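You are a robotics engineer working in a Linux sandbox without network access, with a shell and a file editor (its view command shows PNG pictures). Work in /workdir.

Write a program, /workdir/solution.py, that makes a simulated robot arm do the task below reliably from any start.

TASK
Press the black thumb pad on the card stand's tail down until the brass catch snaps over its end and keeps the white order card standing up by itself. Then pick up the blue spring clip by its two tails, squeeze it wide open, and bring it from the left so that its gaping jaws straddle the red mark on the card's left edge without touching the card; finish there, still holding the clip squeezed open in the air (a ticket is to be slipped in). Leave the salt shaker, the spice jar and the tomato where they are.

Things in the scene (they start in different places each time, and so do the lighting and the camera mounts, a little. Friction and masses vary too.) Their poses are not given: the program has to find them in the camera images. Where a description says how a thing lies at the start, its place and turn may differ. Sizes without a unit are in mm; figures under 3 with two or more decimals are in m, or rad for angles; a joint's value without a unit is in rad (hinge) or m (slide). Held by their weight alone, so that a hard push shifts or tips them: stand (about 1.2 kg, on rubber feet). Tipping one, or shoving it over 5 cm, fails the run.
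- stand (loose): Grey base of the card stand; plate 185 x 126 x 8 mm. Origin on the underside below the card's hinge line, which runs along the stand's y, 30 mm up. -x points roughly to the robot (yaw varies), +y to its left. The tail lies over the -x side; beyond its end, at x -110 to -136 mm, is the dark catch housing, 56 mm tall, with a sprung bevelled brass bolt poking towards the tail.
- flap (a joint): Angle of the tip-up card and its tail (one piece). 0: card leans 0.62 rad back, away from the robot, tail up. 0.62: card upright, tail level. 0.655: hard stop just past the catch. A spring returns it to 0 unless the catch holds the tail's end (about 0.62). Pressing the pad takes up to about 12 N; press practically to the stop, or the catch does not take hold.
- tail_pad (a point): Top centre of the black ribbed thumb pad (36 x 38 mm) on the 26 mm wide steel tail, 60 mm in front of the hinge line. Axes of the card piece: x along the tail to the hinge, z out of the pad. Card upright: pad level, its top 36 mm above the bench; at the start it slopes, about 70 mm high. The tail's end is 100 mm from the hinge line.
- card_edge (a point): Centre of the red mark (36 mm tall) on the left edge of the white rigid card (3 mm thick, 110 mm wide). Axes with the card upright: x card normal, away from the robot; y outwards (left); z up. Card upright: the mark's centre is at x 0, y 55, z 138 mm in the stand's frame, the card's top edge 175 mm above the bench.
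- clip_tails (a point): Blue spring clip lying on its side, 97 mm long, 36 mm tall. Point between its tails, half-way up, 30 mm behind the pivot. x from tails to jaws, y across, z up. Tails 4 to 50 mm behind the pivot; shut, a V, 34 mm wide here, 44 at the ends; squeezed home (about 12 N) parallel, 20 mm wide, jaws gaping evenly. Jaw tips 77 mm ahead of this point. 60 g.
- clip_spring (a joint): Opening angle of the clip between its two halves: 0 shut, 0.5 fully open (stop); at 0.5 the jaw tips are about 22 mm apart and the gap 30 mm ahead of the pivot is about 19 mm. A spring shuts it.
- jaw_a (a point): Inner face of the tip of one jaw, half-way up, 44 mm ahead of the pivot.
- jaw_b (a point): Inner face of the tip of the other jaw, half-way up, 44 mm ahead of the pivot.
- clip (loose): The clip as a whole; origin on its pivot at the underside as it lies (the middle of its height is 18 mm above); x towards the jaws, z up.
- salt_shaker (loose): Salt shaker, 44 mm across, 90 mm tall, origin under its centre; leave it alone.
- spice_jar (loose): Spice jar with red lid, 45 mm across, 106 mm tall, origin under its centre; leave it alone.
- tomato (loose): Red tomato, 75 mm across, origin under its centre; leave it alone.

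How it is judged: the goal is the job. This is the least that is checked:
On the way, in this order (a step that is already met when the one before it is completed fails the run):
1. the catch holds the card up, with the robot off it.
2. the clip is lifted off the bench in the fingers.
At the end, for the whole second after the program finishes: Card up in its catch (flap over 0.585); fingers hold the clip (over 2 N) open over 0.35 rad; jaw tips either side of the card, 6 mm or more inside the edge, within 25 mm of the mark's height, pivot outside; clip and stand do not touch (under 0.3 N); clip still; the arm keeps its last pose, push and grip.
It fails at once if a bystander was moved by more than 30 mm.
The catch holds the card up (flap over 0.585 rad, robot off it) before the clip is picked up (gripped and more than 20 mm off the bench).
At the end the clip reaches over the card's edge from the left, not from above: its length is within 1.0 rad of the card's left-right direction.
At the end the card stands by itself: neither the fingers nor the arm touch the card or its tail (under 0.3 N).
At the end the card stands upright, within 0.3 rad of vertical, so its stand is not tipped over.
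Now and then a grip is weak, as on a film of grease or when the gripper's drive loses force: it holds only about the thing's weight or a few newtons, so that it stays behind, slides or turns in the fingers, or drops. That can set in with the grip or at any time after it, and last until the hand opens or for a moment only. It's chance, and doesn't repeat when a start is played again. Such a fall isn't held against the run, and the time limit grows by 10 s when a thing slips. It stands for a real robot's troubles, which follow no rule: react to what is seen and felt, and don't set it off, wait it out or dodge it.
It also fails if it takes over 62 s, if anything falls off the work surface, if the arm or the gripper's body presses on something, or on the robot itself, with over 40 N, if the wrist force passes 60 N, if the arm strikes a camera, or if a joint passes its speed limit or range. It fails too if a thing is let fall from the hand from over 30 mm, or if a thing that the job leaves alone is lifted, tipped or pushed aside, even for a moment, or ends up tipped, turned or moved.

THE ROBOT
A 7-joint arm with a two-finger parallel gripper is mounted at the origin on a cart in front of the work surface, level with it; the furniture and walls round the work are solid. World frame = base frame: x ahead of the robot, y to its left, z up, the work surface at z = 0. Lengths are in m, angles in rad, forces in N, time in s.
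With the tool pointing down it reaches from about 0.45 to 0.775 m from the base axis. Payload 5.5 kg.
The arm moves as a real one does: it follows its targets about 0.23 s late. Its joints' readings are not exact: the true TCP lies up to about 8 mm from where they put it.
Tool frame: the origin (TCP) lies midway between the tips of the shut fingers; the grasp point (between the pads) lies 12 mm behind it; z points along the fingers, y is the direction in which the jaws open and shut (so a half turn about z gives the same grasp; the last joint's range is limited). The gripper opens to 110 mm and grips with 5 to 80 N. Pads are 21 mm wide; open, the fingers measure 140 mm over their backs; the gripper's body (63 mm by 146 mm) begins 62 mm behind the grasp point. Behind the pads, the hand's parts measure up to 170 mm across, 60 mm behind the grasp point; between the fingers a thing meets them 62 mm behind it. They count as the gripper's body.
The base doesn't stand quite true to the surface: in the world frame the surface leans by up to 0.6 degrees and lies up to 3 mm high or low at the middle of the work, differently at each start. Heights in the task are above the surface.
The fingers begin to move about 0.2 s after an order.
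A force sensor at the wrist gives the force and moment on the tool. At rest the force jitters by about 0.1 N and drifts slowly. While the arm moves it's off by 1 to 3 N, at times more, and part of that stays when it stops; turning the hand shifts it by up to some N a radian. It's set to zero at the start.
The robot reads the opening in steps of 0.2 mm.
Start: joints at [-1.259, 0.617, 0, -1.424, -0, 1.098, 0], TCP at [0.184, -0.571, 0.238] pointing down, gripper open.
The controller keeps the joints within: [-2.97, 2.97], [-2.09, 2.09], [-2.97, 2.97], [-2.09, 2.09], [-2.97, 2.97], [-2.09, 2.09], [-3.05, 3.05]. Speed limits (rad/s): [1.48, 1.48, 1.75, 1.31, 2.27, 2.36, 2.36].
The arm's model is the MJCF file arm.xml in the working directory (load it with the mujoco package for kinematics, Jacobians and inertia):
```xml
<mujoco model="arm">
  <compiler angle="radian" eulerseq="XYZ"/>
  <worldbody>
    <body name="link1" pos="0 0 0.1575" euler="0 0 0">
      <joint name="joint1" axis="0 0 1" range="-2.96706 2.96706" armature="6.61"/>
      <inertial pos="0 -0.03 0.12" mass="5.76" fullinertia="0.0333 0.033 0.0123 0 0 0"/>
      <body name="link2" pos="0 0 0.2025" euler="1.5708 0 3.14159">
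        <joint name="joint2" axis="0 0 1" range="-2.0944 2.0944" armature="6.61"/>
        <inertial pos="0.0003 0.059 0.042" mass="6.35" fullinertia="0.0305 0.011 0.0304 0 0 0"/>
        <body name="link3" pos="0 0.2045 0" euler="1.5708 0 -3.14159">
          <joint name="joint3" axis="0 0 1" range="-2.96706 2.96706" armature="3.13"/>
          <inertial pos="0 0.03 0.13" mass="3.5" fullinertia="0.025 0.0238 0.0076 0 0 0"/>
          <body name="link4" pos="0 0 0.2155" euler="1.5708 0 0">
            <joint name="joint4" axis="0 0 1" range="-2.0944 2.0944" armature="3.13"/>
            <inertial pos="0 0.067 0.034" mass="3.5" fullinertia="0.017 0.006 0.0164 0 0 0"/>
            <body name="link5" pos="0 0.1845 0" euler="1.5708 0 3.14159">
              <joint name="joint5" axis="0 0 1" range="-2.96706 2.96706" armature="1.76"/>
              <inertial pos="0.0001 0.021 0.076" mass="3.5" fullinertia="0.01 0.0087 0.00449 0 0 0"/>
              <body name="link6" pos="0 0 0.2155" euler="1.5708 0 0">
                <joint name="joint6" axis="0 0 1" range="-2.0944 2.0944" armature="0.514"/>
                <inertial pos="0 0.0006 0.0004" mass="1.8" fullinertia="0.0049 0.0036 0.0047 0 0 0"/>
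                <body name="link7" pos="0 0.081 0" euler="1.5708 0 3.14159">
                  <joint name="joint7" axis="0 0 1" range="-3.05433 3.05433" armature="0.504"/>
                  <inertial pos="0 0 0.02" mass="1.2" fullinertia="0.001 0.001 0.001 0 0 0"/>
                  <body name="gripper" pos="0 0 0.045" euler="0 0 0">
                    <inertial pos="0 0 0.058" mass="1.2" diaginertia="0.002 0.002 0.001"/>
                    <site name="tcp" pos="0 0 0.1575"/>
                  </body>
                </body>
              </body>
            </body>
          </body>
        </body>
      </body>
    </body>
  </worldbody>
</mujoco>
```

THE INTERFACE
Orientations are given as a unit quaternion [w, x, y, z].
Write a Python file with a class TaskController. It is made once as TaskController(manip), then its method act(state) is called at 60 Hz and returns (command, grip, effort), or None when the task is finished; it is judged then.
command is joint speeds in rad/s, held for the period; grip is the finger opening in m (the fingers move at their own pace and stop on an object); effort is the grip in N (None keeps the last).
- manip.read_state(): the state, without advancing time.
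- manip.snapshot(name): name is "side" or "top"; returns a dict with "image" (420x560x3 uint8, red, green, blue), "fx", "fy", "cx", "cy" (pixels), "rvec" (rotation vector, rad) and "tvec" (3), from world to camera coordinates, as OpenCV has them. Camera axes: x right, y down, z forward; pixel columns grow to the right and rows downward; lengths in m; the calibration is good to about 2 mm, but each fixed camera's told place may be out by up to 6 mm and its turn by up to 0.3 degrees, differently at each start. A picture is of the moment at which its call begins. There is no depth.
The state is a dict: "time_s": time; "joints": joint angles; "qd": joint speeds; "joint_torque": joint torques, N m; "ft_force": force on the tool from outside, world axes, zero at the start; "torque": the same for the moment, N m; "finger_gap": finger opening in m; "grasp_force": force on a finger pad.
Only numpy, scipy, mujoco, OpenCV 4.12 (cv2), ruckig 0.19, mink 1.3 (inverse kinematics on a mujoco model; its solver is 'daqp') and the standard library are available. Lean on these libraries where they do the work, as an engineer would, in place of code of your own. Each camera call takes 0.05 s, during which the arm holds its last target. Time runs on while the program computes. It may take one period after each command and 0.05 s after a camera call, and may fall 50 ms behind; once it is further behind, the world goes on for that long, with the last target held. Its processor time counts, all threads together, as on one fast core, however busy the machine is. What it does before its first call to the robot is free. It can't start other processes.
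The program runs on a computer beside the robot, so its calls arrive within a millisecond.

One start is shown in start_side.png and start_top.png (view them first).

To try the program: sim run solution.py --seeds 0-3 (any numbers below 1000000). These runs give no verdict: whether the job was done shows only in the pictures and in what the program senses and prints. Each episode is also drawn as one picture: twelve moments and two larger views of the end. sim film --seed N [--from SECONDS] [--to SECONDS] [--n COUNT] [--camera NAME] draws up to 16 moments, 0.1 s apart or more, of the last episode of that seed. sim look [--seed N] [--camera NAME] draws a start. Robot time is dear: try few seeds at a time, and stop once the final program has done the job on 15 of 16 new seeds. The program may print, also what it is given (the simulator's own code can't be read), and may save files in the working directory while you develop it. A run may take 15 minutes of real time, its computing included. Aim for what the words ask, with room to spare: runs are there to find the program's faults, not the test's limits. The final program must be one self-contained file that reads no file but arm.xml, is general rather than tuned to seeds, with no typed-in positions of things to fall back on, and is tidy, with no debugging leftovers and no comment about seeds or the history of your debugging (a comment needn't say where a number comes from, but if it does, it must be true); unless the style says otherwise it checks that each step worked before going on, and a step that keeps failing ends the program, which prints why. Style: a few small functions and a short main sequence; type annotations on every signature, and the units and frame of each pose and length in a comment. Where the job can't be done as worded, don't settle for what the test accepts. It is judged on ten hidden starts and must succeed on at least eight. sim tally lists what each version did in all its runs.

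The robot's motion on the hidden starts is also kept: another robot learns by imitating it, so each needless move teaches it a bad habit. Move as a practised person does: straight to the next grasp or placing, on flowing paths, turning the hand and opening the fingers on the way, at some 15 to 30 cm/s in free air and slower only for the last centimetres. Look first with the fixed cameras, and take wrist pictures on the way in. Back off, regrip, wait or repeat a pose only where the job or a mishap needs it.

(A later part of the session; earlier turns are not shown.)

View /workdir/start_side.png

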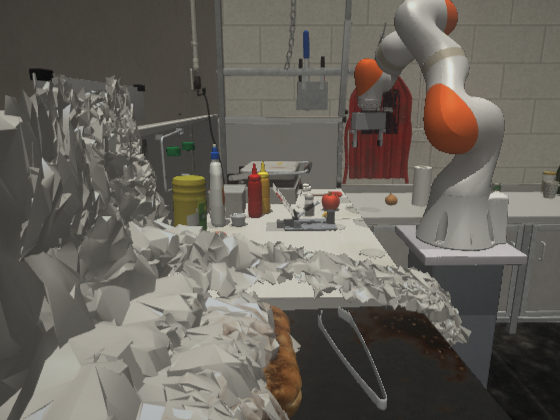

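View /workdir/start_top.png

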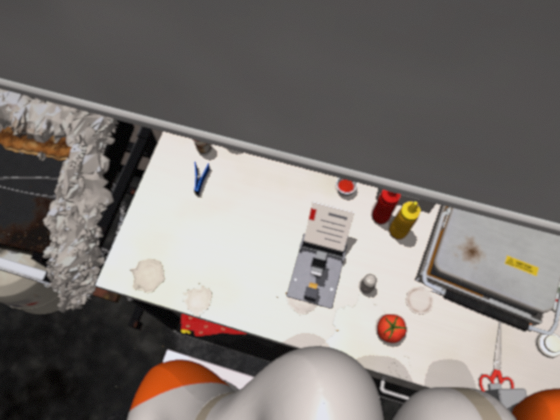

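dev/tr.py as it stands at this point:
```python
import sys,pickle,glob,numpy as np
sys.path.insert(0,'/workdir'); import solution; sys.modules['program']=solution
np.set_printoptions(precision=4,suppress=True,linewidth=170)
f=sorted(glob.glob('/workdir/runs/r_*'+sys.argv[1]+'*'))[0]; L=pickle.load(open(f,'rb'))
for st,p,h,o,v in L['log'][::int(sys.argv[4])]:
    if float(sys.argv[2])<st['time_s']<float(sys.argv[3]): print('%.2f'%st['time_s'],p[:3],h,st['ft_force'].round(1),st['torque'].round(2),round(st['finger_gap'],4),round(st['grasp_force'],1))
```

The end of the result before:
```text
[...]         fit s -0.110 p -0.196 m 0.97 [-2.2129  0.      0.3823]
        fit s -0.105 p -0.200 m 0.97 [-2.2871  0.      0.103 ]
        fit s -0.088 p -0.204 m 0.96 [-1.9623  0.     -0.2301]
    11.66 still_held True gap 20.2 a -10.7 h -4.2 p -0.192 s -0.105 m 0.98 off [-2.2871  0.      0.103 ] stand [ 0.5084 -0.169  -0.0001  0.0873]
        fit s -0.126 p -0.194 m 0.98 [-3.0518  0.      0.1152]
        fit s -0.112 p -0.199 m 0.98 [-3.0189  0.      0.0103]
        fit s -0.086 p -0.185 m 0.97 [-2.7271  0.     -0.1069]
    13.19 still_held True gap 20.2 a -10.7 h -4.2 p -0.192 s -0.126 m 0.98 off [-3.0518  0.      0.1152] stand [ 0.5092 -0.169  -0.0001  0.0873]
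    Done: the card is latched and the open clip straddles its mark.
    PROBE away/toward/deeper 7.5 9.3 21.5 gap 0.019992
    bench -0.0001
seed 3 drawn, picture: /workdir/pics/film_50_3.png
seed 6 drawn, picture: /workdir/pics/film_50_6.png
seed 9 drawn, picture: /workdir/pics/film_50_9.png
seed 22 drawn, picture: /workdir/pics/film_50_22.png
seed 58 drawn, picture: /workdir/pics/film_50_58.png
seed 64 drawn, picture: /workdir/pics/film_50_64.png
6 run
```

```bash
cd /workdir/dev; export OMP_NUM_THREADS=1 OPENBLAS_NUM_THREADS=1; cp ../runs/* ../keep/; cat > id.py <<'E'
import pickle,sys
print('%.5f'%abs(pickle.load(open('/workdir/data/g%02d.pkl'%int(sys.argv[1]),'rb'))['top'][0]['tvec'][0]))
E
python tr.py $(python id.py 58) 7 19.5 9; sed -n '/^# -* the job/,$p' ../solution.py
```

View /workdir/pics/film_50_64.png

```text
7.03 [0.5444 0.2194 0.0876] [0.526  0.1591 0.0982 3.2574 0.0341] [1.9 3.2 0.6] [-0.08  0.11 -0.01] 0.105 0.0
7.17 [0.5574 0.2502 0.0809] [0.5383 0.197  0.0916 3.2155 0.0523] [ 1.8  3.2 -0.1] [-0.06  0.16 -0.02] 0.105 0.0
7.33 [0.5654 0.2618 0.0696] [0.5508 0.2311 0.0848 3.1733 0.0708] [1.8 4.3 0.9] [ 0.02  0.16 -0.01] 0.105 0.0
7.47 [0.5664 0.2623 0.0541] [0.5606 0.2521 0.0756 3.1412 0.0848] [2.2 5.1 0.8] [0.02 0.13 0.03] 0.105 0.0
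7.62 [0.5671 0.2623 0.0469] [0.5648 0.2596 0.0625 3.1241 0.0926] [1.9 3.6 0.5] [-0.04  0.19 -0.01] 0.105 0.0
7.78 [0.5671 0.2623 0.0432] [0.5663 0.2616 0.0519 3.1145 0.0971] [2.2 2.5 0.5] [-0.06  0.21 -0.02] 0.105 0.0
7.92 [0.5671 0.2623 0.0394] [0.5669 0.2621 0.046  3.1111 0.099 ] [2.1 2.  0.5] [-0.07  0.23 -0.01] 0.105 0.0
8.07 [0.5671 0.2623 0.0357] [0.5671 0.2622 0.0417 3.1101 0.0996] [1.5 2.6 0.7] [-0.08  0.2  -0.01] 0.105 0.0
8.22 [0.5671 0.2623 0.0319] [0.5671 0.2623 0.0379 3.1099 0.0997] [2.  2.6 0.4] [-0.08  0.2  -0.02] 0.105 0.0
8.38 [0.5671 0.2623 0.0282] [0.5671 0.2623 0.0341 3.1098 0.0998] [1.4 2.5 0.4] [-0.07  0.22  0.  ] 0.105 0.0
8.53 [0.5671 0.2623 0.0244] [0.5671 0.2623 0.0303 3.1098 0.0998] [2.  2.3 0.3] [-0.07  0.22 -0.02] 0.105 0.0
8.68 [0.5671 0.2623 0.0207] [0.5671 0.2623 0.0266 3.1098 0.0998] [1.6 2.5 0.3] [-0.07  0.22 -0.01] 0.105 0.0
8.82 [0.5671 0.2623 0.0194] [0.5671 0.2623 0.0229 3.1098 0.0998] [1.8 2.3 0.5] [-0.06  0.21 -0.  ] 0.105 0.0
8.97 [0.5671 0.2623 0.0194] [0.5671 0.2623 0.0204 3.1098 0.0997] [1.7 2.4 0.5] [-0.07  0.21  0.  ] 0.105 0.0
9.12 [0.5671 0.2623 0.0194] [0.5671 0.2623 0.0197 3.1098 0.0997] [1.6 2.6 0.6] [-0.07  0.22 -0.01] 0.089 0.0
9.28 [0.5671 0.2623 0.0194] [0.5671 0.2623 0.0195 3.1098 0.0998] [1.6 2.5 0.6] [-0.09  0.22 -0.01] 0.0609 0.0
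9.43 [0.5671 0.2623 0.0194] [0.5671 0.2623 0.0194 3.1098 0.0998] [1.7 2.4 0.7] [-0.07  0.22 -0.01] 0.044 0.0
9.57 [0.5671 0.2623 0.0194] [0.5671 0.2623 0.0194 3.1098 0.0998] [1.7 2.5 0.7] [-0.08  0.21  0.01] 0.029 0.0
9.72 [0.5671 0.2623 0.0194] [0.5671 0.2623 0.0194 3.1098 0.0998] [1.7 2.5 0.8] [-0.05  0.19  0.  ] 0.014 0.0
10.12 [0.5671 0.2623 0.0196] [0.5671 0.2623 0.0194 3.1098 0.0998] [1.7 2.6 0.8] [-0.07  0.22 -0.  ] 0.0005 0.0
10.27 [0.5671 0.2623 0.0283] [0.5671 0.2623 0.0196 3.1098 0.0997] [2.  2.6 0.2] [-0.05  0.2  -0.02] 0.0005 0.0
10.42 [0.5671 0.2623 0.0521] [0.567  0.2622 0.0245 3.1098 0.0994] [ 2.   2.7 -1.4] [-0.09  0.23 -0.  ] 0.0393 0.0
10.57 [0.5683 0.2611 0.0713] [0.5671 0.2623 0.0409 3.1098 0.0995] [ 1.8  2.8 -0.4] [-0.09  0.2  -0.02] 0.0962 0.0
10.72 [0.578  0.2476 0.0744] [0.5682 0.2616 0.0602 3.113  0.1025] [1.4 3.5 1. ] [-0.    0.25 -0.03] 0.1047 0.0
10.87 [0.5892 0.2284 0.0744] [0.5741 0.2537 0.0703 3.1253 0.1298] [1.6 3.  1.7] [-0.02  0.23 -0.01] 0.105 0.0
11.02 [0.5991 0.2107 0.0732] [0.584  0.2375 0.0731 3.1414 0.1951] [2.3 2.6 0.6] [-0.07  0.36 -0.02] 0.105 0.0
11.17 [0.602  0.206  0.0615] [0.5941 0.2199 0.073  3.1574 0.2656] [2.3 2.1 1.5] [-0.14  0.42 -0.04] 0.105 0.0
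11.32 [0.6041 0.206  0.0493] [0.5997 0.2099 0.0665 3.1688 0.3028] [1.6 2.  1.5] [-0.14  0.51 -0.04] 0.105 0.0
11.47 [0.6045 0.206  0.0453] [0.6026 0.2069 0.0558 3.1776 0.314 ] [2.3 2.1 0.3] [-0.11  0.51 -0.03] 0.105 0.0
11.62 [0.6045 0.206  0.0415] [0.604  0.2062 0.0486 3.1824 0.317 ] [1.6 2.4 0.9] [-0.09  0.51 -0.01] 0.105 0.0
11.77 [0.6045 0.206  0.0378] [0.6044 0.206  0.044  3.1839 0.3178] [1.6 2.4 1.6] [-0.08  0.54 -0.02] 0.105 0.0
11.92 [0.6045 0.206  0.034 ] [0.6045 0.206  0.04   3.1844 0.3181] [1.7 2.5 1. ] [-0.09  0.52 -0.02] 0.105 0.0
12.07 [0.6045 0.206  0.0303] [0.6045 0.206  0.0362 3.1845 0.3181] [1.3 2.6 1. ] [-0.08  0.52 -0.02] 0.105 0.0
12.22 [0.6045 0.206  0.0265] [0.6046 0.206  0.0324 3.1845 0.3181] [1.6 2.6 1.3] [-0.07  0.53 -0.03] 0.105 0.0
12.37 [0.6045 0.206  0.0228] [0.6046 0.206  0.0287 3.1845 0.3181] [1.4 2.6 0.6] [-0.1   0.52 -0.03] 0.105 0.0
12.52 [0.6045 0.206  0.0195] [0.6046 0.206  0.0249 3.1845 0.3181] [1.7 2.6 1. ] [-0.09  0.53 -0.03] 0.105 0.0
12.67 [0.6045 0.206  0.0194] [0.6045 0.206  0.0215 3.1845 0.3181] [1.7 2.5 1.2] [-0.09  0.55 -0.02] 0.105 0.0
12.82 [0.6045 0.206  0.0194] [0.6045 0.206  0.02   3.1845 0.3181] [1.8 2.7 1.1] [-0.08  0.52 -0.03] 0.1023 0.0
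12.97 [0.6045 0.206  0.0194] [0.6045 0.206  0.0196 3.1845 0.3181] [1.6 2.6 1. ] [-0.1   0.52 -0.04] 0.0762 0.0
13.12 [0.6045 0.206  0.0194] [0.6045 0.206  0.0194 3.1845 0.3181] [1.6 2.7 1.1] [-0.08  0.52 -0.02] 0.0528 0.0
13.27 [0.6045 0.206  0.0194] [0.6045 0.206  0.0194 3.1845 0.3181] [1.6 2.6 1.2] [-0.1   0.53 -0.02] 0.0374 0.0
13.42 [0.6045 0.206  0.0194] [0.6045 0.206  0.0194 3.1845 0.3181] [1.6 2.7 1.1] [-0.07  0.52 -0.02] 0.0224 0.0
13.57 [0.6045 0.206  0.0194] [0.6045 0.206  0.0194 3.1845 0.3181] [1.6 2.7 1.1] [-0.1   0.52 -0.01] 0.0074 0.0
13.94 [0.6045 0.206  0.0213] [0.6045 0.206  0.0194 3.1845 0.3181] [1.6 2.7 1.1] [-0.1   0.53 -0.03] 0.0005 0.0
14.09 [0.6045 0.206  0.038 ] [0.6045 0.2059 0.0206 3.1845 0.3179] [1.6 2.8 0. ] [-0.11  0.54 -0.02] 0.0095 0.0
14.24 [0.6045 0.206  0.0625] [0.6045 0.2059 0.0305 3.1846 0.3177] [ 1.3  2.5 -0.2] [-0.11  0.57 -0.03] 0.0664 0.0
14.39 [0.5992 0.2109 0.074 ] [0.6047 0.206  0.0501 3.1843 0.3181] [2.1 2.6 1.6] [-0.09  0.52 -0.03] 0.1028 0.0
14.54 [0.5754 0.2233 0.0744] [0.6017 0.2086 0.0661 3.1792 0.3092] [2.2 1.7 1.8] [-0.14  0.43 -0.04] 0.105 0.0
14.69 [0.5396 0.2359 0.0744] [0.5864 0.2172 0.072  3.1704 0.2652] [2.8 2.3 1.8] [-0.11  0.38 -0.01] 0.105 0.0
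14.84 [0.5057 0.2485 0.0744] [0.558  0.2288 0.0735 3.1603 0.1915] [2.9 2.5 1.3] [-0.1   0.32 -0.02] 0.105 0.0
14.99 [0.488  0.2592 0.0726] [0.5253 0.2412 0.0737 3.1501 0.1082] [1.5 2.9 0.6] [-0.08  0.29 -0.01] 0.105 0.0
15.14 [0.486  0.261  0.0596] [0.5009 0.2527 0.0728 3.1423 0.0417] [0.7 3.  1. ] [-0.04  0.22 -0.  ] 0.105 0.0
15.29 [0.486  0.2618 0.0484] [0.4903 0.2587 0.0652 3.1373 0.0121] [1.4 2.9 1. ] [-0.03  0.12 -0.01] 0.105 0.0
15.44 [0.486  0.2619 0.0448] [0.4871 0.2608 0.0546 3.1332 0.0029] [ 1.6  2.8 -0.1] [-0.06  0.08 -0.01] 0.105 0.0
15.59 [0.486  0.2619 0.0411] [0.4863 0.2616 0.048  3.1309 0.0006] [1.9 2.8 0.5] [-0.06  0.06  0.01] 0.105 0.0
15.74 [0.486  0.2619 0.0373] [0.4861 0.2618 0.0435 3.1302 0.0001] [2.  2.5 0.5] [-0.08  0.06 -0.01] 0.105 0.0
15.89 [0.486  0.2619 0.0336] [0.486  0.2619 0.0395 3.13   0.    ] [2.  2.9 0.4] [-0.09  0.07  0.  ] 0.105 0.0
16.04 [0.486  0.2619 0.0298] [0.486  0.2619 0.0357 3.1299 0.    ] [1.6 2.6 0.5] [-0.08  0.04 -0.01] 0.105 0.0
16.19 [0.486  0.2619 0.0261] [0.486  0.2619 0.032  3.1299 0.    ] [1.4 2.4 0.2] [-0.07  0.05  0.  ] 0.105 0.0
16.34 [0.486  0.2619 0.0223] [ 0.486   0.2619  0.0282  3.1299 -0.    ] [ 1.7  2.3 -0.3] [-0.08  0.08 -0.  ] 0.105 0.0
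16.49 [0.486  0.2619 0.0194] [ 0.486   0.2619  0.0245  3.1299 -0.    ] [2.1 2.7 0.2] [-0.07  0.09 -0.01] 0.105 0.0
16.64 [0.486  0.2619 0.0194] [ 0.486   0.2619  0.0212  3.1299 -0.0001] [ 1.8  2.5 -0.3] [-0.09  0.06 -0.  ] 0.105 0.0
16.79 [0.486  0.2619 0.0194] [ 0.486   0.2619  0.0199  3.1299 -0.0001] [1.8 2.8 0.3] [-0.09  0.05  0.  ] 0.1002 0.0
16.94 [0.486  0.2619 0.0194] [ 0.486   0.2619  0.0195  3.1299 -0.    ] [1.7 2.6 0.4] [-0.08  0.07  0.01] 0.0728 0.0
17.09 [0.486  0.2619 0.0194] [ 0.486   0.2619  0.0194  3.1299 -0.    ] [1.7 2.5 0.6] [-0.08  0.06 -0.01] 0.0509 0.0
17.24 [0.486  0.2619 0.0194] [0.486  0.2619 0.0194 3.1299 0.    ] [1.7 2.5 0.4] [-0.08  0.06  0.  ] 0.0357 0.0
17.39 [0.486  0.2619 0.0194] [0.486  0.2619 0.0194 3.1299 0.    ] [1.  1.7 4.9] [-0.27  0.26  0.02] 0.0217 27.1
17.54 [0.486  0.2619 0.0194] [0.486  0.2619 0.0195 3.1299 0.    ] [1.4 2.2 3.1] [-0.18  0.19  0.01] 0.0217 26.9
17.69 [0.486  0.2619 0.0194] [0.486  0.2619 0.0194 3.1299 0.    ] [1.6 2.6 0.3] [-0.07  0.06 -0.02] 0.0476 0.0
17.84 [0.485  0.2619 0.0194] [ 0.486   0.2619  0.0194  3.1299 -0.    ] [1.7 2.6 0.5] [-0.09  0.07 -0.  ] 0.0783 0.0
17.99 [0.483  0.262  0.0194] [0.4855 0.2619 0.0194 3.1299 0.    ] [2.2 2.2 0.4] [-0.09  0.05 -0.01] 0.08 0.0
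18.14 [0.483  0.262  0.0194] [ 0.4839  0.2619  0.0194  3.1299 -0.    ] [1.9 2.7 0.1] [-0.08  0.07 -0.03] 0.08 0.0
18.29 [0.483  0.262  0.0194] [ 0.4833  0.262   0.0194  3.1299 -0.    ] [1.9 3.  0.3] [-0.11  0.07 -0.02] 0.07 0.0
18.44 [0.483  0.262  0.0194] [ 0.4831  0.262   0.0194  3.1299 -0.    ] [2.  2.9 0.4] [-0.1   0.07 -0.01] 0.0493 0.0
18.59 [0.483  0.262  0.0194] [ 0.483   0.262   0.0194  3.1299 -0.    ] [2.  2.9 0.4] [-0.1   0.07 -0.01] 0.034 0.0
18.74 [0.483  0.262  0.0194] [ 0.483   0.262   0.0194  3.1299 -0.    ] [1.5 2.8 5.2] [-0.14  0.26  0.02] 0.02 27.9
18.89 [0.483  0.262  0.0247] [ 0.483   0.2619  0.0195  3.1299 -0.    ] [1.8 2.6 1.6] [-0.12  0.17  0.01] 0.0198 27.7
19.04 [0.483  0.262  0.0487] [ 0.4829  0.2619  0.0225  3.1299 -0.0003] [ 2.3  2.7 -1.1] [-0.08  0.07 -0.  ] 0.0198 27.7
19.19 [0.483  0.262  0.0875] [ 0.4829  0.2619  0.0379  3.1299 -0.0006] [ 2.   2.9 -2.3] [-0.07  0.06  0.01] 0.0198 27.7
19.34 [0.4848 0.2601 0.1222] [ 0.4833  0.2621  0.0682  3.1299 -0.0004] [ 1.3  2.1 -1.5] [-0.07  0.06 -0.01] 0.0198 27.7
19.49 [0.4921 0.2486 0.138 ] [0.4847 0.2612 0.1024 3.1366 0.0001] [1.3 3.3 0.8] [-0.02  0.11 -0.02] 0.0198 27.7
# ----------------------------------------------------------------------------------- the job

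class TaskController:
    def __init__(self, manip: Any) -> None:
        self.arm = Arm(manip)
        self.motion = self.job()

    def act(self, state: dict) -> tuple[Array, float, float] | None:
        self.arm.sense(state)
        try:
            return next(self.motion), self.arm.opening, self.arm.effort
        except StopIteration:
            return None
        except Failure as reason:
            print(f"Stopped: {reason}.")
            return None

    def job(self) -> Motion:
        clues = self.survey()
        grasp = plan_grasp(likely_clips(clues), self.scene.stand(self.eye))
        yield from self.latch_card()
        grasp.hand[2] += self.scene.bench
        yield from self.leave_stand(grasp)
        for _ in range(5):
            yield from self.pick_clip(clues, grasp)
            if (yield from self.lift_clip()) and (yield from self.straddle_mark()):
                print("Done: the card is latched and the open clip straddles its mark.")
                return
            clues, grasp = yield from (self.look_for_clip() if self.hand_empty() else self.put_down())
        raise Failure("the clip would not stay properly in the fingers")

    def survey(self) -> list[Evidence]:
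        """Find the stand; returns the clues to where the clip is."""
        top, side = self.arm.look("top"), self.arm.look("side")
        from_side = stand_from_side(side)
        from_top = stand_from_top(top, clear_of_shelf(top), from_side)
        if from_top is not None:        # the top camera is the better judge of the yaw
            from_side = with_yaw(side, from_side, from_top[3])
        self.eye = side.eye
        self.scene = Scene(from_side, from_top)
        return [left_of(self.scene.stand(self.eye)), *self.camera_clues(top, side)]

    def camera_clues(self, top: Picture, side: Picture) -> list[Evidence]:
        """Each camera is taken to misplace the clip as it does the stand."""
        best = self.scene.stand(self.eye)
        offsets = [np.zeros(3) if pose is None else on_stand(pose, STAND_MIDDLE) - on_stand(best, STAND_MIDDLE)
                   for pose in (self.scene.from_top, self.scene.from_side)]
        return [seen_from_top(top, offsets[0] + [0.0, 0.0, best[2]]),
                seen_from_side(side, offsets[1] + [0.0, 0.0, best[2]])]

    def at_stand(self, x: float, y: float, z: float) -> Array:
        """Hand pose, square to the stand, with the fingertips at a point of the stand's frame."""
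        stand = self.scene.stand(self.eye)
        return np.r_[on_stand(stand, [x, y, z + TIP]), stand[3] + np.pi, 0.0]

    def latch_card(self) -> Motion:
        """Press the pad to the stop and rise; a pad that follows the fingers up is not latched."""
        arm = self.arm
        arm.opening = 0.0 if self.scene.from_top is not None else 0.026   # spread if y is in doubt
        yield from arm.move(self.at_stand(-0.04, 0.0, 0.135), blend=0.065)
        for stop_force in (14.0, 24.0, 32.0):
            stop = yield from self.press_pad(stop_force)
            yield from arm.move(self.at_stand(-0.062, 0.0, 0.1), 0.2, until=lambda: arm.hand[2] > stop + 0.008)
            yield from arm.stay(0.3, lambda: arm.hand[2] > stop + 0.008)
            if arm.state["grasp_force"] < 0.3:
                self.scene.bench = stop - TIP - PAD_AT_STOP
                return
        raise Failure("the catch does not take hold")

    def press_pad(self, stop_force: float) -> Motion:
        """Follow the pad's arc, through the bolt, to the stop; returns the grasp point's height there."""
        arm, bolt = self.arm, -np.inf
        yield from arm.move(self.at_stand(-0.039, 0.0, 0.085), 0.2, sinking=0.06)
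        force = arm.feeler("ft_force")

        def home() -> bool:
            nonlocal bolt     # the height at which the tail met the bolt, 12 mm above the stop
            bolt = max(bolt, arm.hand[2]) if force()[2] > 8.0 else bolt
            return force()[2] > (stop_force if arm.hand[2] < bolt - 0.0085 else 32.0)

        if not ((yield from arm.move(self.at_stand(-0.058, 0.0, 0.046), 0.08, until=home, sinking=0.012))
                or (yield from arm.move(self.at_stand(-0.064, 0.0, 0.018), 0.013, until=home))):
            raise Failure("the fingers went down beside the thumb pad")
        arm.halt()
        return arm.hand[2]

    def leave_stand(self, grasp: Grasp) -> Motion:
        """Pass in front of the card to its left side, opening the fingers."""
        self.arm.opening = grasp.opening
        stand = self.scene.stand(self.eye)
        x, y, _ = (grasp.hand[:3] - stand[:3]) @ turn(stand[3])
        yield from self.arm.move(self.at_stand(min(-0.06, (x - 0.06) / 2), min(0.15, 0.8 * y), 0.1), blend=0.05)

    def pick_clip(self, clues: list[Evidence], grasp: Grasp) -> Motion:
        """Close the fingers on the clip. Where no camera sees it, each miss narrows the search."""
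        arm = self.arm
        for _ in range(10):
            arm.opening, arm.effort = grasp.opening, GRIP_FORCE
            outcome = yield from self.lower_fingers(grasp.hand, grasp.sure)
            if outcome is None:
                yield from self.squeeze()
                if not self.hand_empty():
                    self.grasp = grasp.hand
                    return
            print("The clip was not between the fingers; searching on.")
            if grasp.sure:
                clues, grasp = yield from self.look_for_clip()
            else:
                clues = clues + [felt(grasp, outcome)]
                grasp = plan_grasp(likely_clips(clues), self.scene.stand(self.eye))
        raise Failure("the clip cannot be found")

    def squeeze(self) -> Motion:
        """Close the fingers slowly enough for the clip to slide into line between them."""
        arm = self.arm
        while arm.opening > 0.0:
            arm.opening = max(arm.opening - (0.2 if arm.opening > 0.06 else 0.1) * PERIOD, 0.0)
            yield arm.step()
        yield from arm.stay(0.5, lambda: self.hand_empty() or arm.state["grasp_force"] > 0.9 * GRIP_FORCE)

    def lower_fingers(self, grasp: Array, sure: bool) -> Motion:
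        """Take the open fingers to a hand pose; returns which one (0, 1) landed on something, if any."""
        arm, hover = self.arm, np.array([0.0, 0.0, 0.055, 0.0, 0.0])
        sideways = (grasp[:3] - arm.pose[:3]) @ turn(grasp[3])[:, 1]
        low = arm.pose[2] < grasp[2] + 0.03
        if not (sure and low and abs(sideways) < 0.012):
            if low:
                yield from arm.move(np.r_[arm.pose[:2], grasp[2], arm.pose[3:]] + hover, blend=0.015)
            yield from arm.move(grasp + hover, blend=0.02)
        torque = arm.feeler("torque")

        def touch() -> bool:
            return arm.state["grasp_force"] > 1.0 and arm.gap > 0.07

        if not sure:
            yield from arm.move(grasp + 0.5 * hover, 0.12, sinking=0.024)
        if (yield from arm.move(grasp, 0.09 if sure else 0.025, until=touch)):
            arm.halt()
            yield from arm.stay(0.05)
            return int(torque() @ turn(grasp[3])[:, 0] > 0)
        return None

    def hand_empty(self) -> bool:
        return self.arm.gap < 0.004

    def squeeze_lost(self) -> bool:
        return abs(self.arm.gap - SQUEEZED_GAP) > 0.002

    def beside_mark(self, depth: float) -> Array:
        """Hand pose that holds the clip level, with its jaw tips this far inside the card's edge."""
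        yaw, hold = self.scene.stand(self.eye)[3] + 1.5 * np.pi, self.hold
        place = self.scene.mark(self.eye) + turn(yaw) @ [depth - CLIP_REACH - hold.ahead, 0.0, -hold.above]
        return np.r_[place, yaw - hold.skew, -hold.pitch]

    def inspect_hold(self) -> None:
        """Measure the hold from a picture of the clip's broad side."""
        side = self.arm.look("side")
        hand, gap = self.arm.hand, self.arm.gap
        self.hold, offset = measure_hold(side, hand, gap, self.hold, self.scene.side_offset())
        if self.hold_good():
            self.scene.offset = offset

    def hold_good(self) -> bool:
        hold = self.hold
        return (not self.squeeze_lost() and hold.match > 0.85 and abs(hold.ahead) < 0.014
                and -0.014 < hold.above < 0.008 and abs(hold.pitch + self.grasp[4]) < 0.12)

    def lift_clip(self) -> Motion:
        """Lift the clip towards the card and check the hold on the way; returns whether it is good."""
        arm = self.arm
        self.hold = Hold(0.0, CLIP_MIDDLE - GRASP_HEIGHT, -self.grasp[4])
        if arm.gap > SQUEEZED_GAP + 0.002:
            return False
        goal = self.beside_mark(-STAND_OFF - 0.01)
        if arm.pose[3] > np.pi + 0.9:         # it must first show its broad side to the camera
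            goal[3] = np.pi + 0.6

        def shown() -> bool:
            return self.hand_empty() or (arm.hand[2] > goal[2] - 0.005 and 0.3 < arm.hand[3] - np.pi < 1.2)

        yield from arm.move(np.r_[arm.pose[:2], goal[2], arm.pose[3:]], blend=0.045)
        yield from arm.move(goal, until=shown)
        yield from arm.arrive(0.003, shown)
        if not self.hand_empty():
            self.inspect_hold()
        return self.hold_good()

    def still_held(self) -> bool:
        """Check the hold from behind the clip, which also lines the clip up with the card."""
        side, before = self.arm.look("side"), self.hold
        doubt = np.array([0.0003, 0.0003, 0.04, 0.04, 0.003, 0.002])
        skews = (0.0,) if self.arm.gap < SQUEEZED_GAP + 0.0003 else (-0.13, 0.0, 0.13)
        hold, offset = max((fit_hold(side, self.arm.hand, self.arm.gap, replace(before, skew=skew),
                                     self.scene.offset, doubt) for skew in skews), key=lambda fit: fit[0].match)
        if (self.squeeze_lost() or hold.match < 0.7 or abs(hold.pitch - before.pitch) > 0.1
                or abs(offset[2] - self.scene.offset[2]) > 0.005):
            return False
        self.hold, self.scene.offset = replace(before, skew=hold.skew), offset
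        return True

    def straddle_mark(self) -> Motion:
        """Bring the jaws round the mark; returns False if the clip slips on the way."""
        arm, aim = self.arm, np.zeros(5)
        for _ in range(3):
            yield from arm.move(self.beside_mark(-STAND_OFF) + aim, until=self.squeeze_lost)
            yield from arm.arrive(0.004, self.squeeze_lost)
            if not self.still_held():
                return False
            torque = arm.feeler("torque")

            def trouble() -> bool:
                return self.squeeze_lost() or np.linalg.norm(torque()[:2]) > 0.2

            yield from arm.move(self.beside_mark(-0.012) + aim, 0.06, blend=0.003)
            if not ((yield from arm.move(self.beside_mark(BITE) + aim, 0.05, until=trouble))
                    or (yield from arm.arrive(0.0003, trouble))):
                return self.still_held()
            arm.halt()
            if not self.squeeze_lost():
                print("The clip touched the card; backing off.")
                push = np.cross(torque(), [0.0, 0.0, -1.0])
                across = turn(arm.pose[3])[:, 1]
                aim[:3] += 0.004 * across * (push @ across) / np.linalg.norm(push)
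        raise Failure("the clip keeps touching the card")

    def clear_of_card(self) -> Motion:
        """Draw the hand straight out to the left if it is near the card."""
        stand, pose = self.scene.stand(self.eye), self.arm.pose
        outward = turn(stand[3])[:, 1]
        short = MARK[1] + CLIP_REACH + STAND_OFF - (pose[:3] - stand[:3]) @ outward
        if short > 0.01 and pose[2] > 0.1:
            yield from self.arm.move(pose + np.r_[short * outward, 0, 0], 0.12, blend=0.005)

    def put_down(self) -> Motion:
        """Lay a badly held clip on the bench and let go; returns the clues to where it then is."""
        arm, bench = self.arm, self.scene.bench
        print("The clip is not properly held; gripping it again.")
        if arm.pose[2] > bench + 0.04:
            yield from self.clear_of_card()
            spot = np.array([0.46, np.clip(self.scene.stand(self.eye)[1] + 0.22, 0.2, 0.3), arm.pose[2], np.pi, 0.0])
            if abs(arm.pose[3] - np.pi) > 0.9:
                yield from arm.move(spot, until=lambda: self.hand_empty() or arm.hand[3] < np.pi + 0.5)
                self.inspect_hold()
            if self.hand_empty():
                return (yield from self.look_for_clip())
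            yield from self.lay_flat(spot)
            if self.hand_empty():
                return (yield from self.look_for_clip())
        clip = np.r_[(arm.hand[:3] + turn(arm.hand[3])[:, 0] * (self.hold.ahead - 0.007))[:2], arm.hand[3]]
        arm.opening = 0.08
        yield from arm.stay(0.8, lambda: arm.gap > 0.07)
        return [], Grasp(grasp_pose(clip, bench), 0.08, True)

    def lay_flat(self, spot: Array) -> Motion:
        """Lower the clip at a hand pose's x, y and yaw; the bench turns a drooping clip level."""
        arm, hold, bench = self.arm, self.hold, self.scene.bench
        lean = np.clip(-hold.pitch, -0.6, 0.0)
        corners = (OPEN_CLIP[0] + [hold.ahead, 0.0, hold.above]) @ turn(0.0, lean + hold.pitch).T
        depth = -corners[..., 2].min()
        yield from arm.move(np.r_[spot[:2], bench + depth + 0.012, spot[3], lean], blend=0.004, until=self.hand_empty)
        arm.effort = 13.0
        force = arm.feeler("ft_force")
        back = -turn(spot[3])[:2, 0] * max(depth - 0.03, 0.0)
        rest = np.r_[spot[:2] + back, bench + max(CLIP_MIDDLE - hold.above - 0.002, 0.018), spot[3], 0.0]
        if ((yield from arm.move(rest, 0.06, until=lambda: force()[2] > 15.0))
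                or (yield from arm.arrive(0.002, lambda: force()[2] > 15.0))):
            arm.halt()

    def look_for_clip(self) -> Motion:
        """Swing the arm out of the cameras' way; returns the clues to where the lost clip is."""
        arm, stand = self.arm, self.scene.stand(self.eye)
        print("Looking for the clip again.")
        last = arm.hand[[0, 1, 3]]
        arm.opening = 0.08
        yield from arm.move(np.r_[arm.pose[:2], 0.23, arm.pose[3:]], blend=0.02)
        yield from arm.move(np.array([0.47, stand[1] - 0.13, 0.23, np.pi, 0.0]))
        yield from arm.arrive(0.02)
        clues = [near(last, 0.06, 1.0), *self.camera_clues(arm.look("top"), arm.look("side"))]
        grasp = plan_grasp(likely_clips(clues), stand)
        yield from arm.move(np.r_[grasp.hand[:2], 0.22, grasp.hand[3:]], blend=0.04)
        return clues, grasp
```

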